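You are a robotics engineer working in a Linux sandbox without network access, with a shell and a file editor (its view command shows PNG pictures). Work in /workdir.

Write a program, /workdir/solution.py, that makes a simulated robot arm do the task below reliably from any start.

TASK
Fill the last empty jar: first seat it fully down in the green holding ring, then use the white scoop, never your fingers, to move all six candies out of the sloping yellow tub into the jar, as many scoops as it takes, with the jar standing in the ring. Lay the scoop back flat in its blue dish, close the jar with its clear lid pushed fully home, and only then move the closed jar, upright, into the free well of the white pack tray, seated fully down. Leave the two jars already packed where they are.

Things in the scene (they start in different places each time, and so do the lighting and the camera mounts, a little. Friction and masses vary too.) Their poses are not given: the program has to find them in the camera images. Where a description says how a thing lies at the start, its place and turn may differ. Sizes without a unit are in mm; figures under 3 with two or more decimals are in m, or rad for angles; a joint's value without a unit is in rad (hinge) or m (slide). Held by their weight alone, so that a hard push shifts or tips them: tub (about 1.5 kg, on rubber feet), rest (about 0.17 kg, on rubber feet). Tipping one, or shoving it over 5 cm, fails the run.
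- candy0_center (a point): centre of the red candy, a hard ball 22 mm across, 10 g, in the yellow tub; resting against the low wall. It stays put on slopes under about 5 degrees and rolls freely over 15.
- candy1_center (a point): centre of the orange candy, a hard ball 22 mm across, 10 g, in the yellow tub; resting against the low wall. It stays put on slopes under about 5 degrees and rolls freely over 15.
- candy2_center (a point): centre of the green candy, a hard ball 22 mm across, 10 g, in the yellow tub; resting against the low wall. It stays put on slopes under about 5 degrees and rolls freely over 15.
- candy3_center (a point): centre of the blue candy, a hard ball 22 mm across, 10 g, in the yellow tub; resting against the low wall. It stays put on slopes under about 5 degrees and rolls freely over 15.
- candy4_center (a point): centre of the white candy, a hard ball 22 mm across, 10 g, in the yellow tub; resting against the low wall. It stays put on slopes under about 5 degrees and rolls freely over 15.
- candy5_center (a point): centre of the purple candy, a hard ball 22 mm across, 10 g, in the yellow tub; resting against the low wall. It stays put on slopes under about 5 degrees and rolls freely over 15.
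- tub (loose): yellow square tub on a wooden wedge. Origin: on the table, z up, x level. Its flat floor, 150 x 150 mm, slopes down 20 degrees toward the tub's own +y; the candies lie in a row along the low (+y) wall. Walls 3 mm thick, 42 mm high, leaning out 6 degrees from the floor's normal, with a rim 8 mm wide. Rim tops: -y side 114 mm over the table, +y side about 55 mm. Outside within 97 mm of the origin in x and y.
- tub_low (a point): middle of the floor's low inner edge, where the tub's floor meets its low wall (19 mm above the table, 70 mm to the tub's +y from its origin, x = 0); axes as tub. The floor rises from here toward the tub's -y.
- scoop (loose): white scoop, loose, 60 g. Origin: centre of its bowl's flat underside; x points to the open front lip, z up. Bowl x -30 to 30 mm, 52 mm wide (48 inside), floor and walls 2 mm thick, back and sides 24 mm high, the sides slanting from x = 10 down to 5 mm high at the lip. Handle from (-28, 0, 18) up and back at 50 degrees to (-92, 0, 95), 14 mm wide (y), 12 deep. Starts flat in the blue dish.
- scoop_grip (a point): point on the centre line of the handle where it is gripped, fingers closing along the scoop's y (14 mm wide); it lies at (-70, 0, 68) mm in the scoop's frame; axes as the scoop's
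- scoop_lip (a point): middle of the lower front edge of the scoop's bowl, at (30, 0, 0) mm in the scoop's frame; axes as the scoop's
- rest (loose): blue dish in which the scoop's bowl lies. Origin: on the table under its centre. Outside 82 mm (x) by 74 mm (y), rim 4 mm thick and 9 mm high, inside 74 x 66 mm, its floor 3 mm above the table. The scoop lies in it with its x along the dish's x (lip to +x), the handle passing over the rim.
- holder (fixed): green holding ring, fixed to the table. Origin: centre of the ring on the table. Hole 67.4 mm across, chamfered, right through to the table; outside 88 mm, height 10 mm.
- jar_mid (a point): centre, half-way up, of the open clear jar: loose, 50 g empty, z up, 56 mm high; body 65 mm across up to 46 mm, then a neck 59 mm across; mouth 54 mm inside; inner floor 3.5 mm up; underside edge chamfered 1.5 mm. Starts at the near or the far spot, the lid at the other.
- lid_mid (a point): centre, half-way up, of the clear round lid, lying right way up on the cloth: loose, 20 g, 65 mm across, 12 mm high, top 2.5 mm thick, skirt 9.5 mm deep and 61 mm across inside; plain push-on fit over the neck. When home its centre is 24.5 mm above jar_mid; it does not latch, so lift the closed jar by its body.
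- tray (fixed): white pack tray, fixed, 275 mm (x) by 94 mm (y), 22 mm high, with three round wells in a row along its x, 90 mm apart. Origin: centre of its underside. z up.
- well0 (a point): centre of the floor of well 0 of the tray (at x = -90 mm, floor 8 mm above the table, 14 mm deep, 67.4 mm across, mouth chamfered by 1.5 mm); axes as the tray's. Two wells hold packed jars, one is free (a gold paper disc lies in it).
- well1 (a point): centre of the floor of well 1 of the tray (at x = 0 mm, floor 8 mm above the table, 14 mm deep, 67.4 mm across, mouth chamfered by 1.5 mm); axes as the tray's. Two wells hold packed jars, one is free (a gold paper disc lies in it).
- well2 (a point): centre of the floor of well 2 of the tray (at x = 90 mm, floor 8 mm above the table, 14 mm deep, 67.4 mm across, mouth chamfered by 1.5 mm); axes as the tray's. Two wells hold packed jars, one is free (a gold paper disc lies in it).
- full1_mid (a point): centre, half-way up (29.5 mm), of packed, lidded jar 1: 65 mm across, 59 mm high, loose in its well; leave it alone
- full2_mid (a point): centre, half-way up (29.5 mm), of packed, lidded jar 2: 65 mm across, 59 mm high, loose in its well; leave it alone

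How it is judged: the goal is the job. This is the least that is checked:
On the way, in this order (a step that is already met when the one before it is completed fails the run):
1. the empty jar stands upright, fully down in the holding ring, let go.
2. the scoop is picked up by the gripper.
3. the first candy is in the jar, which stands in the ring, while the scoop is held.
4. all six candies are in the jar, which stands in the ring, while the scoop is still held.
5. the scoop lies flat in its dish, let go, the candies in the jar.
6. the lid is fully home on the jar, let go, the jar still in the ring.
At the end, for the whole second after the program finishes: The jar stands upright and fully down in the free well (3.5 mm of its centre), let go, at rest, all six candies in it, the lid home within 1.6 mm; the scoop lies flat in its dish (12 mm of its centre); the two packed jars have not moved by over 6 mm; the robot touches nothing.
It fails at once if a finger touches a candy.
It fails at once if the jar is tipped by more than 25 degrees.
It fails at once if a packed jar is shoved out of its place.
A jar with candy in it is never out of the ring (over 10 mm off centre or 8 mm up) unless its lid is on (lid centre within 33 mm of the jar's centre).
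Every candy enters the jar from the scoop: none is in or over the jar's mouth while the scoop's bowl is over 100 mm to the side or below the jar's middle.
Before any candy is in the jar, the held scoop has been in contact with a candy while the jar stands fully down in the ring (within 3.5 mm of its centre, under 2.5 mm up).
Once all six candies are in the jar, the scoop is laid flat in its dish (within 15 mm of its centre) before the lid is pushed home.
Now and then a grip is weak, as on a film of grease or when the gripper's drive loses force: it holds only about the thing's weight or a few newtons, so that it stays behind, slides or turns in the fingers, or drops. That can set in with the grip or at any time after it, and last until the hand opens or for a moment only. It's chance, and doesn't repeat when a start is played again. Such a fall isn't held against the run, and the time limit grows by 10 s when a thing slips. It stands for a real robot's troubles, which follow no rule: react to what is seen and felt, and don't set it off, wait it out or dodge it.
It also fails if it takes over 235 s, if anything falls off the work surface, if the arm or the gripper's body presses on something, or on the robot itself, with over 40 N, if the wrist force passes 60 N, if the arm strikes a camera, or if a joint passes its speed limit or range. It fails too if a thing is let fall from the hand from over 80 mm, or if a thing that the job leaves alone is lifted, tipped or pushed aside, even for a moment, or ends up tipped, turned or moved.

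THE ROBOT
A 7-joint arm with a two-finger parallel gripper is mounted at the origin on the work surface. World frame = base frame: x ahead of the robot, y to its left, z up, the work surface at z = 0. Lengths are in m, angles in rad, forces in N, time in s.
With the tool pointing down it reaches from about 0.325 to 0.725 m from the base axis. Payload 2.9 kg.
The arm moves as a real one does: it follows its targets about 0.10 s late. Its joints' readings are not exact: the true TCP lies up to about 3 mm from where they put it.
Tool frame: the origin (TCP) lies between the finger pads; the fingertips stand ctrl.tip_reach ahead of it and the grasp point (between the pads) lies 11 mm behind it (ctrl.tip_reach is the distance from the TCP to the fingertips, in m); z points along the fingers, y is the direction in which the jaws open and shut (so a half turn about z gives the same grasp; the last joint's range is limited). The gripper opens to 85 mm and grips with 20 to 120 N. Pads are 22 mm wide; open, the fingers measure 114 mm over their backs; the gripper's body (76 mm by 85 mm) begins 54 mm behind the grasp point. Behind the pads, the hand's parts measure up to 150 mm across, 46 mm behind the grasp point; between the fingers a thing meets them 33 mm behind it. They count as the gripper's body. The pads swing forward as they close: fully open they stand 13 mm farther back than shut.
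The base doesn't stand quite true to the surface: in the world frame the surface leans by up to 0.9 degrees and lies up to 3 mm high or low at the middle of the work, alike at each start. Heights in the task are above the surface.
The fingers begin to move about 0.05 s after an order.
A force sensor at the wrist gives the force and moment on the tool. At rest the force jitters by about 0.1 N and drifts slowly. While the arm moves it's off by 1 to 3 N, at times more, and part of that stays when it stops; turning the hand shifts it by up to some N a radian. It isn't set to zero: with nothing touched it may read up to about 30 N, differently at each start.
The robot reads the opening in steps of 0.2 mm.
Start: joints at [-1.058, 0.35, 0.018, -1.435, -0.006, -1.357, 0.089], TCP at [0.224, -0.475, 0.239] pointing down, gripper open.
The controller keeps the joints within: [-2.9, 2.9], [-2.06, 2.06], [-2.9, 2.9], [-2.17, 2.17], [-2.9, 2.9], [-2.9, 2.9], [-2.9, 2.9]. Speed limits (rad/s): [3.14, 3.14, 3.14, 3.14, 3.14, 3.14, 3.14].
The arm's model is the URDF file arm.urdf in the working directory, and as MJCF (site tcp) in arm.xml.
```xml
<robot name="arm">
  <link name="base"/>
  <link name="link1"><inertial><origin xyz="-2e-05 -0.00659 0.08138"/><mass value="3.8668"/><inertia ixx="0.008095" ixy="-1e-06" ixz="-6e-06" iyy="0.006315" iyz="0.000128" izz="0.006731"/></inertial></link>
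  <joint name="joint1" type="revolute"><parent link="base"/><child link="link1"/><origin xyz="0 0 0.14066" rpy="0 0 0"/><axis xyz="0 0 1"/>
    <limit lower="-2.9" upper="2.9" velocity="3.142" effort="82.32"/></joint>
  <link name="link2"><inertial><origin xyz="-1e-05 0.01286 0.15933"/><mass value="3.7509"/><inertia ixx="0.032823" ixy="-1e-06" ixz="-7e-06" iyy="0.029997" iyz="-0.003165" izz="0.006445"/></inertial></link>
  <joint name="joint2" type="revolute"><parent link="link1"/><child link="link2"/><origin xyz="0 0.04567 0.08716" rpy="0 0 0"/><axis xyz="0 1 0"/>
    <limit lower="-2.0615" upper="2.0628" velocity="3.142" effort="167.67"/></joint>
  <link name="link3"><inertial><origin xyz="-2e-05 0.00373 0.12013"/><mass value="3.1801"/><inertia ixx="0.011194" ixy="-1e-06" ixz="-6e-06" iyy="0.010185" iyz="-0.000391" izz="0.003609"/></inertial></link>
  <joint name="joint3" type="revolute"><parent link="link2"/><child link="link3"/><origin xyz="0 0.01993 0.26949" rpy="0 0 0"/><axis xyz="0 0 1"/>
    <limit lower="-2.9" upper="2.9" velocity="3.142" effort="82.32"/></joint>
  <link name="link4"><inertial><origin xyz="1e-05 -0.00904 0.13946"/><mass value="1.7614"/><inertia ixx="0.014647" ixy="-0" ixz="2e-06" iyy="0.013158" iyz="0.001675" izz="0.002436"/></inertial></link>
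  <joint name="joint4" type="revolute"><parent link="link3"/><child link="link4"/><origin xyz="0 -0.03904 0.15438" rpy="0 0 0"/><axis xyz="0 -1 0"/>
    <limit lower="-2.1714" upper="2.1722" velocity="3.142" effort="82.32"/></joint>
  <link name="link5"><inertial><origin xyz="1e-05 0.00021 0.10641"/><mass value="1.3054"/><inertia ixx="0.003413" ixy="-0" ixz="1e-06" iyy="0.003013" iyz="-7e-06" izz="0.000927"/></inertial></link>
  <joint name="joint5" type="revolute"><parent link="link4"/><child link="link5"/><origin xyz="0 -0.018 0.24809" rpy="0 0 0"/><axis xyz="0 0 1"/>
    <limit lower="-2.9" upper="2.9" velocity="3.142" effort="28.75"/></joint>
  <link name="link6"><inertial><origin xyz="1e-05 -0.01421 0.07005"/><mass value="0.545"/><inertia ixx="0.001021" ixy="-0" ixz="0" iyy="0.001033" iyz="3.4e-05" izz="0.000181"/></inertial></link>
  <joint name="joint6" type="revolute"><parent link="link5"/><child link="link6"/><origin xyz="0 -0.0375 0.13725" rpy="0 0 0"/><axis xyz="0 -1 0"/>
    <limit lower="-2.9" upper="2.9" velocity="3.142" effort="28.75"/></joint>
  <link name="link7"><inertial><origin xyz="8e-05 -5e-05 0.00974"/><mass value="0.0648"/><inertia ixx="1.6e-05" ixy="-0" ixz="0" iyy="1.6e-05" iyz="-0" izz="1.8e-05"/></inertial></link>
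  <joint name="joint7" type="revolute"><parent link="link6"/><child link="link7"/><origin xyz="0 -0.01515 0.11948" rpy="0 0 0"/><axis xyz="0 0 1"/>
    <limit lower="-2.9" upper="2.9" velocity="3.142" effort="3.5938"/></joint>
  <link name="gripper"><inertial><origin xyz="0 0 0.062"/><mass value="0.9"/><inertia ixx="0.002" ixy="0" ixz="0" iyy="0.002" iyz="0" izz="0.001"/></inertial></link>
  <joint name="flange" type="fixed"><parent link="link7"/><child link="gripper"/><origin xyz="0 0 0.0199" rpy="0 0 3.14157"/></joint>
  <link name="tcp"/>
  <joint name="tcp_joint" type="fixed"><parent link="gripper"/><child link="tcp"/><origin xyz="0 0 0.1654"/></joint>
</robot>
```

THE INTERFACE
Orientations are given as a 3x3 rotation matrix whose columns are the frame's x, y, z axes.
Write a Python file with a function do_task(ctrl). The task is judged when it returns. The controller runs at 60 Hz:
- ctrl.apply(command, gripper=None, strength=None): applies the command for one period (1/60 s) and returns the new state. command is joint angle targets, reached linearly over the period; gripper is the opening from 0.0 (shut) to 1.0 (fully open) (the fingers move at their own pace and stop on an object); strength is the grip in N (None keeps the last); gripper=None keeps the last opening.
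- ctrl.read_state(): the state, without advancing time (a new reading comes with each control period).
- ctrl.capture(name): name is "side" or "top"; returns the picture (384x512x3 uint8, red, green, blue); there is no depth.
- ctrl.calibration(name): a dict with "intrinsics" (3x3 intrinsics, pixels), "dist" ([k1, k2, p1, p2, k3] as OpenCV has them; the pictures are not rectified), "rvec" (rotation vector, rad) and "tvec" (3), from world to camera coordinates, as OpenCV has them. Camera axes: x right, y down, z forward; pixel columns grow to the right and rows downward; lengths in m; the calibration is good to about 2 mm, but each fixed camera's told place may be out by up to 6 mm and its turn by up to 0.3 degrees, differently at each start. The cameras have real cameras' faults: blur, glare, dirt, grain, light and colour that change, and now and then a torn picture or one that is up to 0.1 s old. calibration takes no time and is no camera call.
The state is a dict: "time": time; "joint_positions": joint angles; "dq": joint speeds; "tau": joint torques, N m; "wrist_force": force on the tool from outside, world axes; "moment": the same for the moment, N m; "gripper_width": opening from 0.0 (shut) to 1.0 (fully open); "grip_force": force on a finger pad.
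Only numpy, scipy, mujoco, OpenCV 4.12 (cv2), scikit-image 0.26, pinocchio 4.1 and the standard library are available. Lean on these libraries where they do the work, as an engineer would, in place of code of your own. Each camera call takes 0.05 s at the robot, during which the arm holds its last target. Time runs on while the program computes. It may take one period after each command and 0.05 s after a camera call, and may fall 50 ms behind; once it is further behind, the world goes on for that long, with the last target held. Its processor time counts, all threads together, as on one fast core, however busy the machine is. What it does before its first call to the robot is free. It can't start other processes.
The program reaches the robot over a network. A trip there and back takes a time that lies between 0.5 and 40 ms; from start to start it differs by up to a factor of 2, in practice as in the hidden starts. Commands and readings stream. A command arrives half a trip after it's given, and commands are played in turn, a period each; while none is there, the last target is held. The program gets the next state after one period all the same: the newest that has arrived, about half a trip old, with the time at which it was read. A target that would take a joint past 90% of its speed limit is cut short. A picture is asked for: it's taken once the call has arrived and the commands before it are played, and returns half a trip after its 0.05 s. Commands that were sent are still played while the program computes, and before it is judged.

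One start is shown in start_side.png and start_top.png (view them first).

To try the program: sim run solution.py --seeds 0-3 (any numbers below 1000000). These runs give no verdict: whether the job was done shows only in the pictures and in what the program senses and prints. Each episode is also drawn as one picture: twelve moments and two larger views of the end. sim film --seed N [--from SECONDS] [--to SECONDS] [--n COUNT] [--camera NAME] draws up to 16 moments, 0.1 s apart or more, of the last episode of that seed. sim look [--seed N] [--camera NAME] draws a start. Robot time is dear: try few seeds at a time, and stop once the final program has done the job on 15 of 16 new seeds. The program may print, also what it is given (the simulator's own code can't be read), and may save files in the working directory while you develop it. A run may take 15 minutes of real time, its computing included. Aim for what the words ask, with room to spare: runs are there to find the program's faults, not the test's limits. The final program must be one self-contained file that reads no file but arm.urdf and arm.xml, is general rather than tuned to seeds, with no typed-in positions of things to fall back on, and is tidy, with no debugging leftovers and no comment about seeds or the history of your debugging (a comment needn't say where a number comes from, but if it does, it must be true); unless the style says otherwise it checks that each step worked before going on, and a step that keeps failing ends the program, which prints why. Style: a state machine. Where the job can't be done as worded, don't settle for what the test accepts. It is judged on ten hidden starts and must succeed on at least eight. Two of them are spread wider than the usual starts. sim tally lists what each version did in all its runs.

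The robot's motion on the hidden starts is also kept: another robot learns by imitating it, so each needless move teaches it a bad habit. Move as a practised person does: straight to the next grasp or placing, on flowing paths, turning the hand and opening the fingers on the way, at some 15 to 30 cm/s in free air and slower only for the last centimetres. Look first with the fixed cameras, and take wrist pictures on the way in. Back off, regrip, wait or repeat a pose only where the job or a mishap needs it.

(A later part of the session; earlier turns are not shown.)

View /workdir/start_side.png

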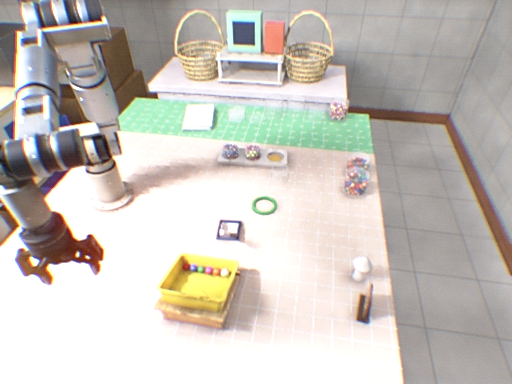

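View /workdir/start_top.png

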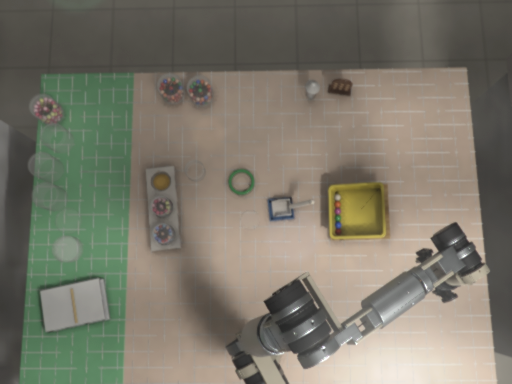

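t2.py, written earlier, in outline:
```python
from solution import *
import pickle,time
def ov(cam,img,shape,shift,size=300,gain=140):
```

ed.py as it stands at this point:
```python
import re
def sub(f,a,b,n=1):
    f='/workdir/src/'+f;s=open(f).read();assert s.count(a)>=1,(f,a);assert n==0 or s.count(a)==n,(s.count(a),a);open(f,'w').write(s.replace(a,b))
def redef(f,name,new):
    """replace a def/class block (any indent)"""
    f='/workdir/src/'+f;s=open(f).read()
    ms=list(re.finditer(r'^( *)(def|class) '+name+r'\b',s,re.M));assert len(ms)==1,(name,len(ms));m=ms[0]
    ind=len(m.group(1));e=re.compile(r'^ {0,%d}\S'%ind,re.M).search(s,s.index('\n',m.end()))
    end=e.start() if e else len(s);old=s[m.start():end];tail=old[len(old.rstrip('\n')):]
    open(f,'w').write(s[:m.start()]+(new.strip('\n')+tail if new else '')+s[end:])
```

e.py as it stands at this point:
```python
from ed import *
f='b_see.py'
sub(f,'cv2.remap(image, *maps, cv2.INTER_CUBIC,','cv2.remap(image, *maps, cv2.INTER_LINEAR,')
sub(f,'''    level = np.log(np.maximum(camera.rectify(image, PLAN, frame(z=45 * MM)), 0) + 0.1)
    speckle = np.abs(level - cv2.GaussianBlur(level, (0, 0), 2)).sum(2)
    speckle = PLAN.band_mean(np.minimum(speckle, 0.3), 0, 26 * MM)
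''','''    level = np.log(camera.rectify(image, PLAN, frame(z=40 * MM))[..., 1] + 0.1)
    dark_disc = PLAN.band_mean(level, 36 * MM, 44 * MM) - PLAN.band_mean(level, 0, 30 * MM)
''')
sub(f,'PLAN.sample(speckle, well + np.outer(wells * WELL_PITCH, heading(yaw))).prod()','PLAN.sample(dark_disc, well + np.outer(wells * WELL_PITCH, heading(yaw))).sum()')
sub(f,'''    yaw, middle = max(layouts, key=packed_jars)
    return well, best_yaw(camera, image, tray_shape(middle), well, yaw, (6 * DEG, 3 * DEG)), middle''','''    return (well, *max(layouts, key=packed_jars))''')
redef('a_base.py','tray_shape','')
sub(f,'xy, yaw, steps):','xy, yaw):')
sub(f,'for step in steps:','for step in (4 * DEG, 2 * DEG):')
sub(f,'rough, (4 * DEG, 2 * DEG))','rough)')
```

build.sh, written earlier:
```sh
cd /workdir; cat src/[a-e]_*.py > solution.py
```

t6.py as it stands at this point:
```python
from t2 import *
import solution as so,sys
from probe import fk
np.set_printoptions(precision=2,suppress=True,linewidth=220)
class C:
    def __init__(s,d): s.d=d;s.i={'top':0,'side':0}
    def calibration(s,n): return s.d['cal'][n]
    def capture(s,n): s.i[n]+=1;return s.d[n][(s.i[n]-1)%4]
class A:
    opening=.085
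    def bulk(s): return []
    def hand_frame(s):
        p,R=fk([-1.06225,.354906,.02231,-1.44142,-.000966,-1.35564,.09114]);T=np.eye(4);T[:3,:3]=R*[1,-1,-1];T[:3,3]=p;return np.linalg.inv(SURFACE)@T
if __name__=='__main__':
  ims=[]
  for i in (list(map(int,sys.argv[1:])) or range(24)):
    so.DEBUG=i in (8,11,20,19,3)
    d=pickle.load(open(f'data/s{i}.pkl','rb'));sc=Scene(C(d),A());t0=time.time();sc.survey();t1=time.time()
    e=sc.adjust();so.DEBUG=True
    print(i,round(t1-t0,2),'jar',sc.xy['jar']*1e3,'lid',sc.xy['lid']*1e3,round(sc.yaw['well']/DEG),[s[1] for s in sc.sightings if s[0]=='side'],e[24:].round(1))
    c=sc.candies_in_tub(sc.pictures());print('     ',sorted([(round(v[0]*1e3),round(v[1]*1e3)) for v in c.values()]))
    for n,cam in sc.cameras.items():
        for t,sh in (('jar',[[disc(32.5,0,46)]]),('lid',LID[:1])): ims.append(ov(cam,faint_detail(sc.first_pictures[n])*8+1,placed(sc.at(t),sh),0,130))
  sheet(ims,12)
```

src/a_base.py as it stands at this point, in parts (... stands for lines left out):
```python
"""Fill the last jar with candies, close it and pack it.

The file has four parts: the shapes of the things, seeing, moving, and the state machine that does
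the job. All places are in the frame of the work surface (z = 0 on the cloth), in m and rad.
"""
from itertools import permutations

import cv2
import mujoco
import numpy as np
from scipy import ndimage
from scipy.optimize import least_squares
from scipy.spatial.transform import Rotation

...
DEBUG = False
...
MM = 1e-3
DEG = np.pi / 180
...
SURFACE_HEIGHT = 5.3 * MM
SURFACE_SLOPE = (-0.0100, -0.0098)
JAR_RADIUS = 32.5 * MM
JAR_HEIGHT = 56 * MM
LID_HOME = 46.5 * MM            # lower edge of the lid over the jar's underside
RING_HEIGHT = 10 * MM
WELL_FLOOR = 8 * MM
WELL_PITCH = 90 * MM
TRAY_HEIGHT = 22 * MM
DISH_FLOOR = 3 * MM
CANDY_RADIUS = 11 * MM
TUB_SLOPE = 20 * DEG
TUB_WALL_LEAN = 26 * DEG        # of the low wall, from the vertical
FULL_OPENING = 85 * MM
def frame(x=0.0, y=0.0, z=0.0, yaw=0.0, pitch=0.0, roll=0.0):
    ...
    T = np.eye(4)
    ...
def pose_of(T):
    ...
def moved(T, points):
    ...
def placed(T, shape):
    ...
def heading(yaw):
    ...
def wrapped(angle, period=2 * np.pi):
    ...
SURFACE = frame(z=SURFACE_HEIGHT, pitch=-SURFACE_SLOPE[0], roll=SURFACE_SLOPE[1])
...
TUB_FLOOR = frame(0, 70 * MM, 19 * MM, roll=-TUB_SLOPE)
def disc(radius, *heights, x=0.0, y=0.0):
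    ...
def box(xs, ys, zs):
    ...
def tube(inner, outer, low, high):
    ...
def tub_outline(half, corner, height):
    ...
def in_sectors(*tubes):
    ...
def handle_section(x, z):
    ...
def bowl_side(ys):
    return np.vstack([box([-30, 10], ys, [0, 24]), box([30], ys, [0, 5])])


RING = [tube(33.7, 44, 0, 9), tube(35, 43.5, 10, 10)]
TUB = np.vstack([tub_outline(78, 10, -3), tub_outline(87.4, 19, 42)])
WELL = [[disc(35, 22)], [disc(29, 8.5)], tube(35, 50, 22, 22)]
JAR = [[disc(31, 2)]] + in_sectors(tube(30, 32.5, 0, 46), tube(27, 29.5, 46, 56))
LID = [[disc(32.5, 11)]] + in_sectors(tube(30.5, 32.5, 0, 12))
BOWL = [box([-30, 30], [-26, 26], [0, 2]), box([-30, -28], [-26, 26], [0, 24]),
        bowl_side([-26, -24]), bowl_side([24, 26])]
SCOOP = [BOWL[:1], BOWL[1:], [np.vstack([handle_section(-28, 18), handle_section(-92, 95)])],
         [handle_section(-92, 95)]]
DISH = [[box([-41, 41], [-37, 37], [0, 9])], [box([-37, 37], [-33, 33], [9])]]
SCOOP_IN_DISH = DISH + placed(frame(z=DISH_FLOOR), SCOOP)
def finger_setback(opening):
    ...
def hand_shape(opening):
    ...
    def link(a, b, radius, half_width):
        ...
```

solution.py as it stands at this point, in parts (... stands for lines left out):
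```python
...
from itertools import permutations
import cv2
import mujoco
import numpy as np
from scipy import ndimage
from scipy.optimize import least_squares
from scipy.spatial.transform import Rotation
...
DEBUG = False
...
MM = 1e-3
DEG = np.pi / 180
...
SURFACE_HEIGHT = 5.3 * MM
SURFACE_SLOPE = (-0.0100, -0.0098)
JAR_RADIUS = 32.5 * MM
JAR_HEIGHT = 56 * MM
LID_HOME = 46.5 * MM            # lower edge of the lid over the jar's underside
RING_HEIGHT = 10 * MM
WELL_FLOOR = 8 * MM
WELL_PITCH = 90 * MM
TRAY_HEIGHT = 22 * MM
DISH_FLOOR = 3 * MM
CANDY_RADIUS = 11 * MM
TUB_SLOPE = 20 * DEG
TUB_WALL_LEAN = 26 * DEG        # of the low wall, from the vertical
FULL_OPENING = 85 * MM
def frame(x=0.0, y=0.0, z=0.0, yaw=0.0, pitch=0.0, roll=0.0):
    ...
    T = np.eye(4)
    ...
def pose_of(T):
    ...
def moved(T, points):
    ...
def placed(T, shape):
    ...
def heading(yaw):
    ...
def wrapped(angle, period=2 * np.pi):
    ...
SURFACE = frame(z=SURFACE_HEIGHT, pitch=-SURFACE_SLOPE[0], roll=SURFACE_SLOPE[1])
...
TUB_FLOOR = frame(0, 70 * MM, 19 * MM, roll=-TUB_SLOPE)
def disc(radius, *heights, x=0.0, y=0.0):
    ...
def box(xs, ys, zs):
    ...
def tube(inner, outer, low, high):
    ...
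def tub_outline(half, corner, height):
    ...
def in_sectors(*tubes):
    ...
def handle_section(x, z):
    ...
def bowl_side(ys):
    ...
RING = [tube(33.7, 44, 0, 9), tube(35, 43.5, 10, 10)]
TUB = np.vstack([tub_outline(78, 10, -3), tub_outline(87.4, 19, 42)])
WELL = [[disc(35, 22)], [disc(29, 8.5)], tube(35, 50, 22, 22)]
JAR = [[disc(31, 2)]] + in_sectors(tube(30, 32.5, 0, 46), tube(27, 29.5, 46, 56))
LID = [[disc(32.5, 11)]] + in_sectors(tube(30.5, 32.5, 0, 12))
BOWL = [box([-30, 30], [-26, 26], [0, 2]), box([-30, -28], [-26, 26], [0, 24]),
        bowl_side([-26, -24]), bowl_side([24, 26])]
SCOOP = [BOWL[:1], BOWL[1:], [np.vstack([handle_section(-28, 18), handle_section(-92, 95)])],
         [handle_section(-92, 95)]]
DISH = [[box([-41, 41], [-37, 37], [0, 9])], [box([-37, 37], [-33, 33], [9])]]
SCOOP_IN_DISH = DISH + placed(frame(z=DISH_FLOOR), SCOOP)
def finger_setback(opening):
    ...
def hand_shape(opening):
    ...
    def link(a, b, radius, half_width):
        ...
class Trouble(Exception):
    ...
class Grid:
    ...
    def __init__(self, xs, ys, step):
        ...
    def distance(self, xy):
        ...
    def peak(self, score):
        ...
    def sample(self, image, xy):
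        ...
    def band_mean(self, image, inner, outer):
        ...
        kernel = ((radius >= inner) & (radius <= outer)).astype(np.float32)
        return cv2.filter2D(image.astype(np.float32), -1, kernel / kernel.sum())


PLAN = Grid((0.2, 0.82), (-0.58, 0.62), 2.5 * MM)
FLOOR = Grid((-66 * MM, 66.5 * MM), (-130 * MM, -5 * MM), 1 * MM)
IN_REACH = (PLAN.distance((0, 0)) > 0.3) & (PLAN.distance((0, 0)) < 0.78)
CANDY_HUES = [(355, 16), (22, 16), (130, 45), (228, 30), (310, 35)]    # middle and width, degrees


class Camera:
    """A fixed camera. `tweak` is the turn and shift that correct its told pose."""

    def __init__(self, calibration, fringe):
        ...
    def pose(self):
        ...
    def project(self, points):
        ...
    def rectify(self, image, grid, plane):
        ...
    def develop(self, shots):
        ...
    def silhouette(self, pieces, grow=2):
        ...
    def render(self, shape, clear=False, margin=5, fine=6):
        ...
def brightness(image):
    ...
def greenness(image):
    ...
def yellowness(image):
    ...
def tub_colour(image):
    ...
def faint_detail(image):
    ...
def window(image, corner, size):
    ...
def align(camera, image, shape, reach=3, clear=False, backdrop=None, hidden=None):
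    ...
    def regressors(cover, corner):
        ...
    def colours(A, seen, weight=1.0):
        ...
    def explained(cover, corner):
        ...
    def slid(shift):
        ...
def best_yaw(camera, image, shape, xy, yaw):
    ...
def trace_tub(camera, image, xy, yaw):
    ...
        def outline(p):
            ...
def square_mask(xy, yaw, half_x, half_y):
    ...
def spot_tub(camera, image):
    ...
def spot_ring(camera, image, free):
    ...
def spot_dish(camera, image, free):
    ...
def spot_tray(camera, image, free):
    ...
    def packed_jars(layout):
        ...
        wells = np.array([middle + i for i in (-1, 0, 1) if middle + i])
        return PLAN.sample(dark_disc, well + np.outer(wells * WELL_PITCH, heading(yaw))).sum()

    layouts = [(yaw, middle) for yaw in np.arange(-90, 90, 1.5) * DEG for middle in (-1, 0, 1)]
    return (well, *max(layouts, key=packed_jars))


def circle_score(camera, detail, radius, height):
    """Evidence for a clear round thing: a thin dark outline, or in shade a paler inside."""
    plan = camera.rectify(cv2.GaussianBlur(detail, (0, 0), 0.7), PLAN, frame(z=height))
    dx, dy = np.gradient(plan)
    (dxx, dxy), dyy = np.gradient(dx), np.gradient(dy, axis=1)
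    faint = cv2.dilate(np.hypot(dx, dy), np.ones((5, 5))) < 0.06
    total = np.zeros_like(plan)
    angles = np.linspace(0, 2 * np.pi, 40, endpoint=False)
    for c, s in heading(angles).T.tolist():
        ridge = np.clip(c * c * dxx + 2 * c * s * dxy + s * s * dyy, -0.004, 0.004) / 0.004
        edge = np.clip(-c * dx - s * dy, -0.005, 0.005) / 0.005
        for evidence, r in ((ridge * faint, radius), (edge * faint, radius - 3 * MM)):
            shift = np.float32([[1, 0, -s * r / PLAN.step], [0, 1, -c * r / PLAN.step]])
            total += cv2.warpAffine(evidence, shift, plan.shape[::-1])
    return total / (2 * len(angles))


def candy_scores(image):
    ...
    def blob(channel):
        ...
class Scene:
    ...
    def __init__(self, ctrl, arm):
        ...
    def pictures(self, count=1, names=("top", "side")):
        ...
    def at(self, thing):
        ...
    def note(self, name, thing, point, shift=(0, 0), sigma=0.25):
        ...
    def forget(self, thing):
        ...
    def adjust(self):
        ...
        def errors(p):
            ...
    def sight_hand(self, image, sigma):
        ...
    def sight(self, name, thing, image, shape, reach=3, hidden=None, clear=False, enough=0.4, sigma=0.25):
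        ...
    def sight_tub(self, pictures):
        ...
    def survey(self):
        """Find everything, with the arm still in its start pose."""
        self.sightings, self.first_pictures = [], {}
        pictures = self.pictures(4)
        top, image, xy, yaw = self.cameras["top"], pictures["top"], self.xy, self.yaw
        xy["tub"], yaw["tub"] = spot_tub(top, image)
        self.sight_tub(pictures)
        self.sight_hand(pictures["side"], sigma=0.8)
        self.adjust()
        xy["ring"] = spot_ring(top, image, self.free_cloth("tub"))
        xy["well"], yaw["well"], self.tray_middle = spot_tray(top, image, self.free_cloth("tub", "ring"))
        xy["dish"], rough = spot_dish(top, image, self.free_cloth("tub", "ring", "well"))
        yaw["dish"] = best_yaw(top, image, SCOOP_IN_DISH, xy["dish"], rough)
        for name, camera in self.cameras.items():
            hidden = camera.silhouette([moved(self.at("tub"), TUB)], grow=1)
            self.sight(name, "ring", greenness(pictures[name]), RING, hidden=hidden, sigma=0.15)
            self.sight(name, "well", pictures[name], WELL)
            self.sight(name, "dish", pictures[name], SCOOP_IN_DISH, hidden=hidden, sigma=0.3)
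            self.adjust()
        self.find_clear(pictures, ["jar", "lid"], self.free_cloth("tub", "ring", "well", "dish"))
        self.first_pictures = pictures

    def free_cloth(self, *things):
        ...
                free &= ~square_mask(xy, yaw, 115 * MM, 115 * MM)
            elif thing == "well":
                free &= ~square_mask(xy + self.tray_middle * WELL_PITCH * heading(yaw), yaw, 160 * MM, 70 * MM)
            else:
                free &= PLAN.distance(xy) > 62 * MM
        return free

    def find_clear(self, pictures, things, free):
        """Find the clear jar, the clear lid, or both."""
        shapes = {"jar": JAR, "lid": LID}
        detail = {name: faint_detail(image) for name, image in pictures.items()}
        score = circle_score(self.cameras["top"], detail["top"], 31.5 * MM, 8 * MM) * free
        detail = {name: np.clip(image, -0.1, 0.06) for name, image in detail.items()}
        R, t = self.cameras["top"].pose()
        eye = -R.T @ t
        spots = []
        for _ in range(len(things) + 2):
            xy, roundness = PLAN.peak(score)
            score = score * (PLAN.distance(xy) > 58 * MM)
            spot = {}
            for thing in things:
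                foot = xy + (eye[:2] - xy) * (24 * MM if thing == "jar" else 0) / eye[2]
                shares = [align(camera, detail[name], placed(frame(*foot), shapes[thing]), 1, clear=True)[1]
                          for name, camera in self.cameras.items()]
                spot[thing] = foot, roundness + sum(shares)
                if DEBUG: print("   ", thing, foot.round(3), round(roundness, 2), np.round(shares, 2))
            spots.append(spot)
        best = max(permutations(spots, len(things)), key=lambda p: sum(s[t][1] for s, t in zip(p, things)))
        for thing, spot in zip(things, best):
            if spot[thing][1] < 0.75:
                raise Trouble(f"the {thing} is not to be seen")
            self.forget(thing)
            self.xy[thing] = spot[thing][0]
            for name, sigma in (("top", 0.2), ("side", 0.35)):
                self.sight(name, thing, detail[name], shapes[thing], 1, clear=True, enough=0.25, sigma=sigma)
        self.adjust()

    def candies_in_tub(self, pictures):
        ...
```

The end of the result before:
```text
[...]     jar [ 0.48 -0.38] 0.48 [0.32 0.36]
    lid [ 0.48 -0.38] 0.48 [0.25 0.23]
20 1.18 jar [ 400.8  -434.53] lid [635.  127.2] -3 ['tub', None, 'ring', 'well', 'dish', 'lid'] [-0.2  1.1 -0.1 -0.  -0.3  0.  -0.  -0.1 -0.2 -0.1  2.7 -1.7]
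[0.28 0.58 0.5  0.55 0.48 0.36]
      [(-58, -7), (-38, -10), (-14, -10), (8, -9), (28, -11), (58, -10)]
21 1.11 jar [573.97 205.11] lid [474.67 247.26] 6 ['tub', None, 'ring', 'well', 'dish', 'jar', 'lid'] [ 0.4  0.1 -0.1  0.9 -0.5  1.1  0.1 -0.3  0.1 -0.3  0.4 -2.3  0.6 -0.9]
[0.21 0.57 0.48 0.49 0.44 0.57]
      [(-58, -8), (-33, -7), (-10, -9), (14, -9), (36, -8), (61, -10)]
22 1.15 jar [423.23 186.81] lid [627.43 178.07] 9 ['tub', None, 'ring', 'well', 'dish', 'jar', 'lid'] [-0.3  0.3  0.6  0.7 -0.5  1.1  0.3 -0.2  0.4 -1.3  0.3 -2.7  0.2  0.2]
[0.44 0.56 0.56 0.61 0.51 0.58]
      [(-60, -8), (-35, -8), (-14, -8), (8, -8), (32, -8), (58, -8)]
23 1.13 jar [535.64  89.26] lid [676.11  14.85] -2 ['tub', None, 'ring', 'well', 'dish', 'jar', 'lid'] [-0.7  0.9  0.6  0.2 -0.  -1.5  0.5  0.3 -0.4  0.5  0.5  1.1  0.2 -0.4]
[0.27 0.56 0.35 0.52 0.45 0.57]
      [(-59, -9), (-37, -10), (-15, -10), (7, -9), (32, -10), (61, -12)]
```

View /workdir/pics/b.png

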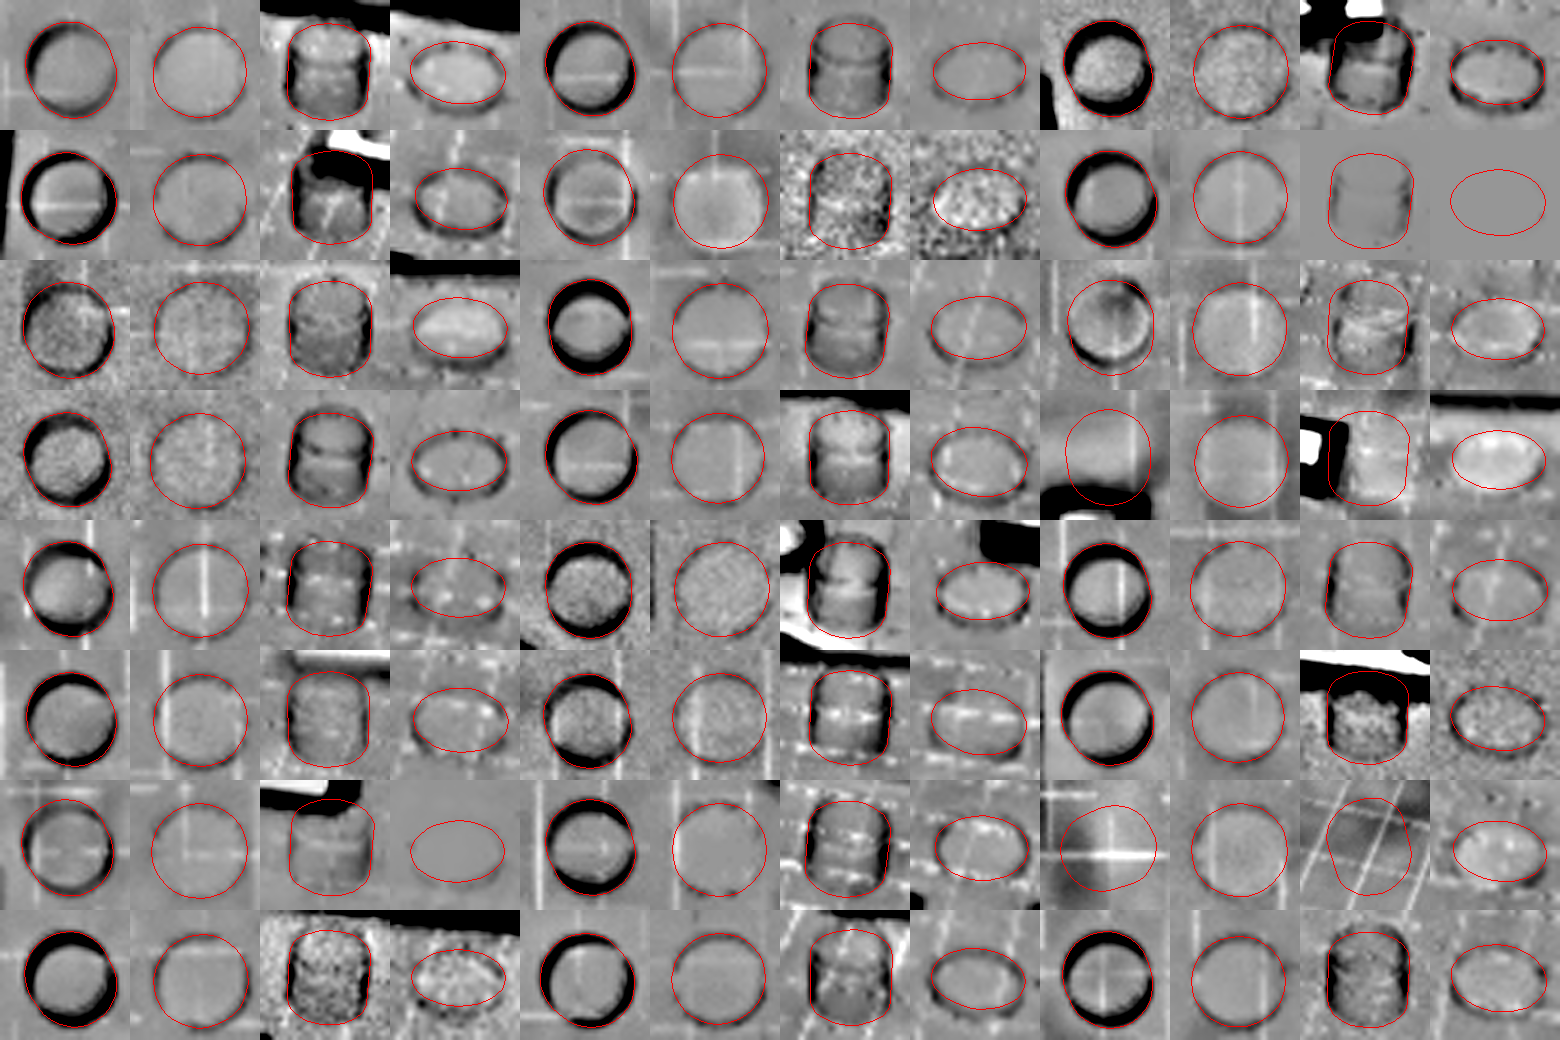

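```bash
cd /workdir; cat > t7.py <<'E'
from t2 import *
ims=[]
for i,xy in ((4,(.53,.11)),(8,(.52,.07)),(11,(.5,.215)),(20,(.555,.11)),(13,(.52,.11)),(9,(.55,.18))):
    d=pickle.load(open(f'data/s{i}.pkl','rb'))
    for n,fr in (('top',0),('side',.005)):
        c=Camera(d['cal'][n],fr);I=c.develop(d[n][:4]);u,v=c.project([*xy,.02])[0].astype(int)
        L=np.log(I[v-48:v+48,u-48:u+48]+.05)
        for g in (L[...,0],L[...,2],(L[...,2]+L[...,1])-2*L[...,0]):
            g=cv2.GaussianBlur(g,(0,0),.6)-ndimage.median_filter(g,15)
            ims.append(cv2.cvtColor((128+cv2.resize(g,(320,320),interpolation=cv2.INTER_CUBIC)*1500).clip(0,255).astype(np.uint8),cv2.COLOR_GRAY2BGR))
sheet(ims,6)
E
python3 t7.py
```

View /workdir/pics/b.png

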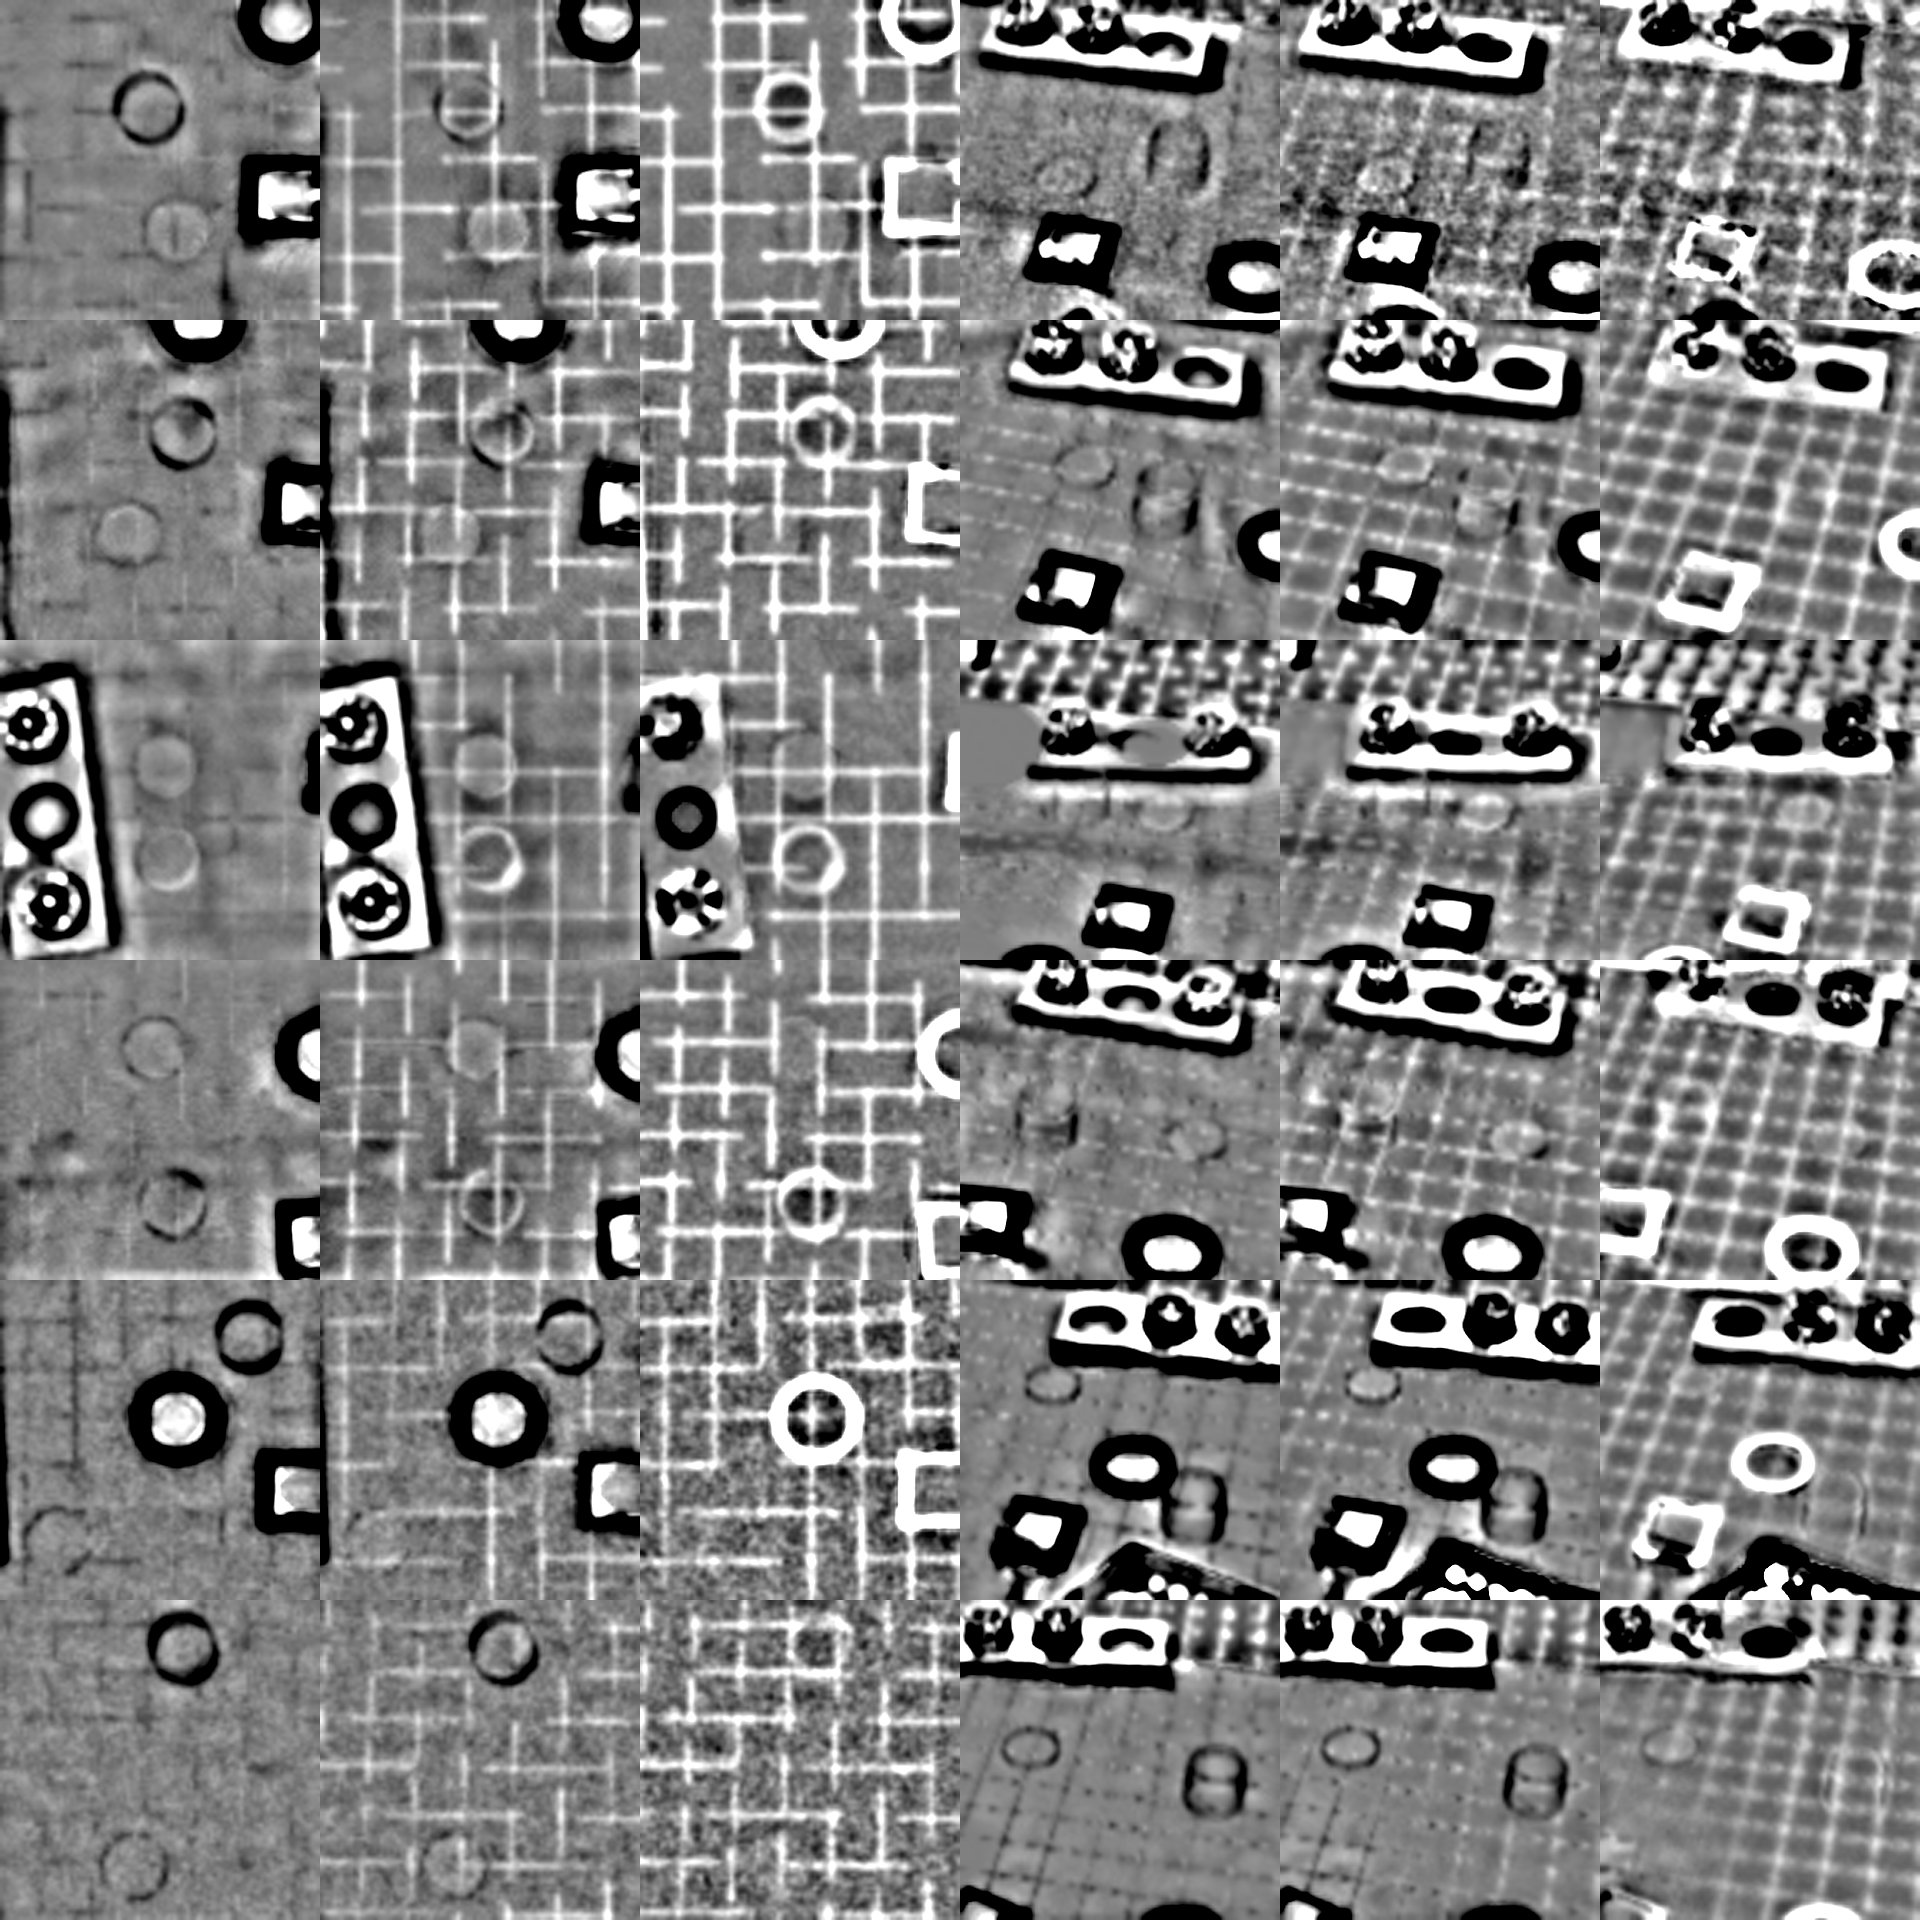

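```bash
cd /workdir; cat > e.py <<'E'
from ed import *
f='b_see.py'
redef(f,'faint_detail','''
def faint_detail(image, weights):
    """Small local changes of a mix of the colours, which is all that clear things show."""
    level = np.log(np.maximum(image, 0) + 0.05) @ np.float32(weights)
    coarse = cv2.medianBlur(np.clip(level * 100 + 180, 0, 255).astype(np.uint8), 21)
    return level - (cv2.GaussianBlur(np.float32(coarse), (0, 0), 2) - 180) / 100
''')
redef(f,'circle_score','''
def circle_evidence(camera, detail, radius, height, contrast):
    """For each place, how much of a thin dark circle lies around it, and how much of a pale disc."""
    plan = camera.rectify(cv2.GaussianBlur(detail, (0, 0), 0.7), PLAN, frame(z=height))
    dx, dy = np.gradient(plan / contrast)
    (dxx, dxy), dyy = np.gradient(dx), np.gradient(dy, axis=1)
    faint = cv2.dilate(np.hypot(dx, dy), np.ones((5, 5))) < 0.07 / contrast
    totals = np.zeros((2, *plan.shape), np.float32)
    for c, s in heading(np.arange(40) * 9 * DEG).T.tolist():
        line, edge = c * c * dxx + 2 * c * s * dxy + s * s * dyy, -c * dx - s * dy
        for total, evidence, r in zip(totals, (line, edge), (radius, radius - 3 * MM)):
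            shift = np.float32([[1, 0, -s * r / PLAN.step], [0, 1, -c * r / PLAN.step]])
            total += cv2.warpAffine(np.clip(evidence, -1, 1) * faint, shift, plan.shape[::-1])
    return totals / 40
''')
redef(f,'find_clear','''
    def find_jar(self, pictures, free):
        detail = faint_detail(pictures["top"], JAR_MIX)
        line, _ = circle_evidence(self.cameras["top"], detail, 30 * MM, 30 * MM, contrast=0.015)
        xy, score = PLAN.peak(line * free)
        if DEBUG: print("  jar", xy, score, PLAN.peak(line * free * (PLAN.distance(xy) > .05)))
        if score < 0.3:
            raise Trouble("the jar is not to be seen")
        self.forget("jar")
        self.xy["jar"] = xy
        self.sight("top", "jar", np.clip(detail, -0.15, 0.06), JAR, 1, clear=True, enough=0)
        self.adjust()

    def find_lid(self, pictures, free):
        detail = {name: faint_detail(image, LID_MIX) for name, image in pictures.items()}
        top, side = (circle_evidence(camera, detail[name], 32 * MM, 7 * MM, contrast=0.004).mean(0)
                     for name, camera in self.cameras.items())
        xy, score = PLAN.peak((top + side / 2) * free)
        if DEBUG: print("  lid", xy, score, PLAN.peak((top + side / 2) * free * (PLAN.distance(xy) > .05)))
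        if score < 0.5:
            raise Trouble("the lid is not to be seen")
        self.forget("lid")
        self.xy["lid"] = xy
        for name, sigma in (("top", 0.15), ("side", 0.35)):
            self.sight(name, "lid", np.clip(detail[name], -0.06, 0.06), LID, 1, clear=True, enough=0.15, sigma=sigma)
        self.adjust()
''')
sub(f,'''        self.find_clear(pictures, ["jar", "lid"], self.free_cloth("tub", "ring", "well", "dish"))
''','''        self.find_jar(pictures, self.free_cloth("tub", "ring", "well", "dish"))
        self.find_lid(pictures, self.free_cloth("tub", "ring", "well", "dish", "jar"))
''')
sub(f,'CANDY_HUES = [(355, 16), (22, 16)','LID_MIX = (0.85, 0.15, 0)       # a mix of red, green and blue in which the cloth\'s pattern vanishes\nJAR_MIX = (1.9, -0.4, -0.5)     # one in which the jar\'s wall is dark, in light and in shade\nCANDY_HUES = [(0, 18), (25, 16)')
sub('a_base.py','LID = [[disc(32.5, 11)]] + in_sectors(tube(30.5, 32.5, 0, 12))','LID = [[disc(32.5, 11)], tube(30.5, 32.5, 0, 10)]')
sub('a_base.py','from itertools import permutations\n\n','')
E
python3 e.py; sh build.sh; sed -i 's/so.DEBUG=i in (8,11,20,19,3)/so.DEBUG=True/; s/,\[s\[1\] for s in sc.sightings if s\[0\]==.side.\]//' t6.py;  export OMP_NUM_THREADS=1 OPENBLAS_NUM_THREADS=1; python3 t6.py | sed 's/array//g; s/np.float32//g'
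```

View /workdir/pics/b.png

```text
  jar [0.56 0.14] 0.6610782 (([0.66, 0.15]), (0.51903665))
  lid [0.66 0.15] 1.2937298 (([0.6 , 0.48]), (0.75493))
0 1.11 jar [558.15 145.02] lid [661.27 156.08] -7 [-0.6  0.2  0.2  0.4  0.1  1.5  0.  -1.1  0.1 -1.8  0.4 -0.4]
[0.54 0.55 0.56 0.59 0.47 0.58]
      [(-60, -9), (-36, -8), (-14, -8), (9, -9), (33, -10), (55, -8)]
Traceback (most recent call last):
  File "/workdir/t6.py", line 23, in <module>
    for t,sh in (('jar',[[disc(32.5,0,46)]]),('lid',LID[:1])): ims.append(ov(cam,faint_detail(sc.first_pictures[n])*8+1,placed(sc.at(t),sh),0,130))
                                                                                 ~~~~~~~~~~~~^^^^^^^^^^^^^^^^^^^^^^
TypeError: faint_detail() missing 1 required positional argument: 'weights'
```

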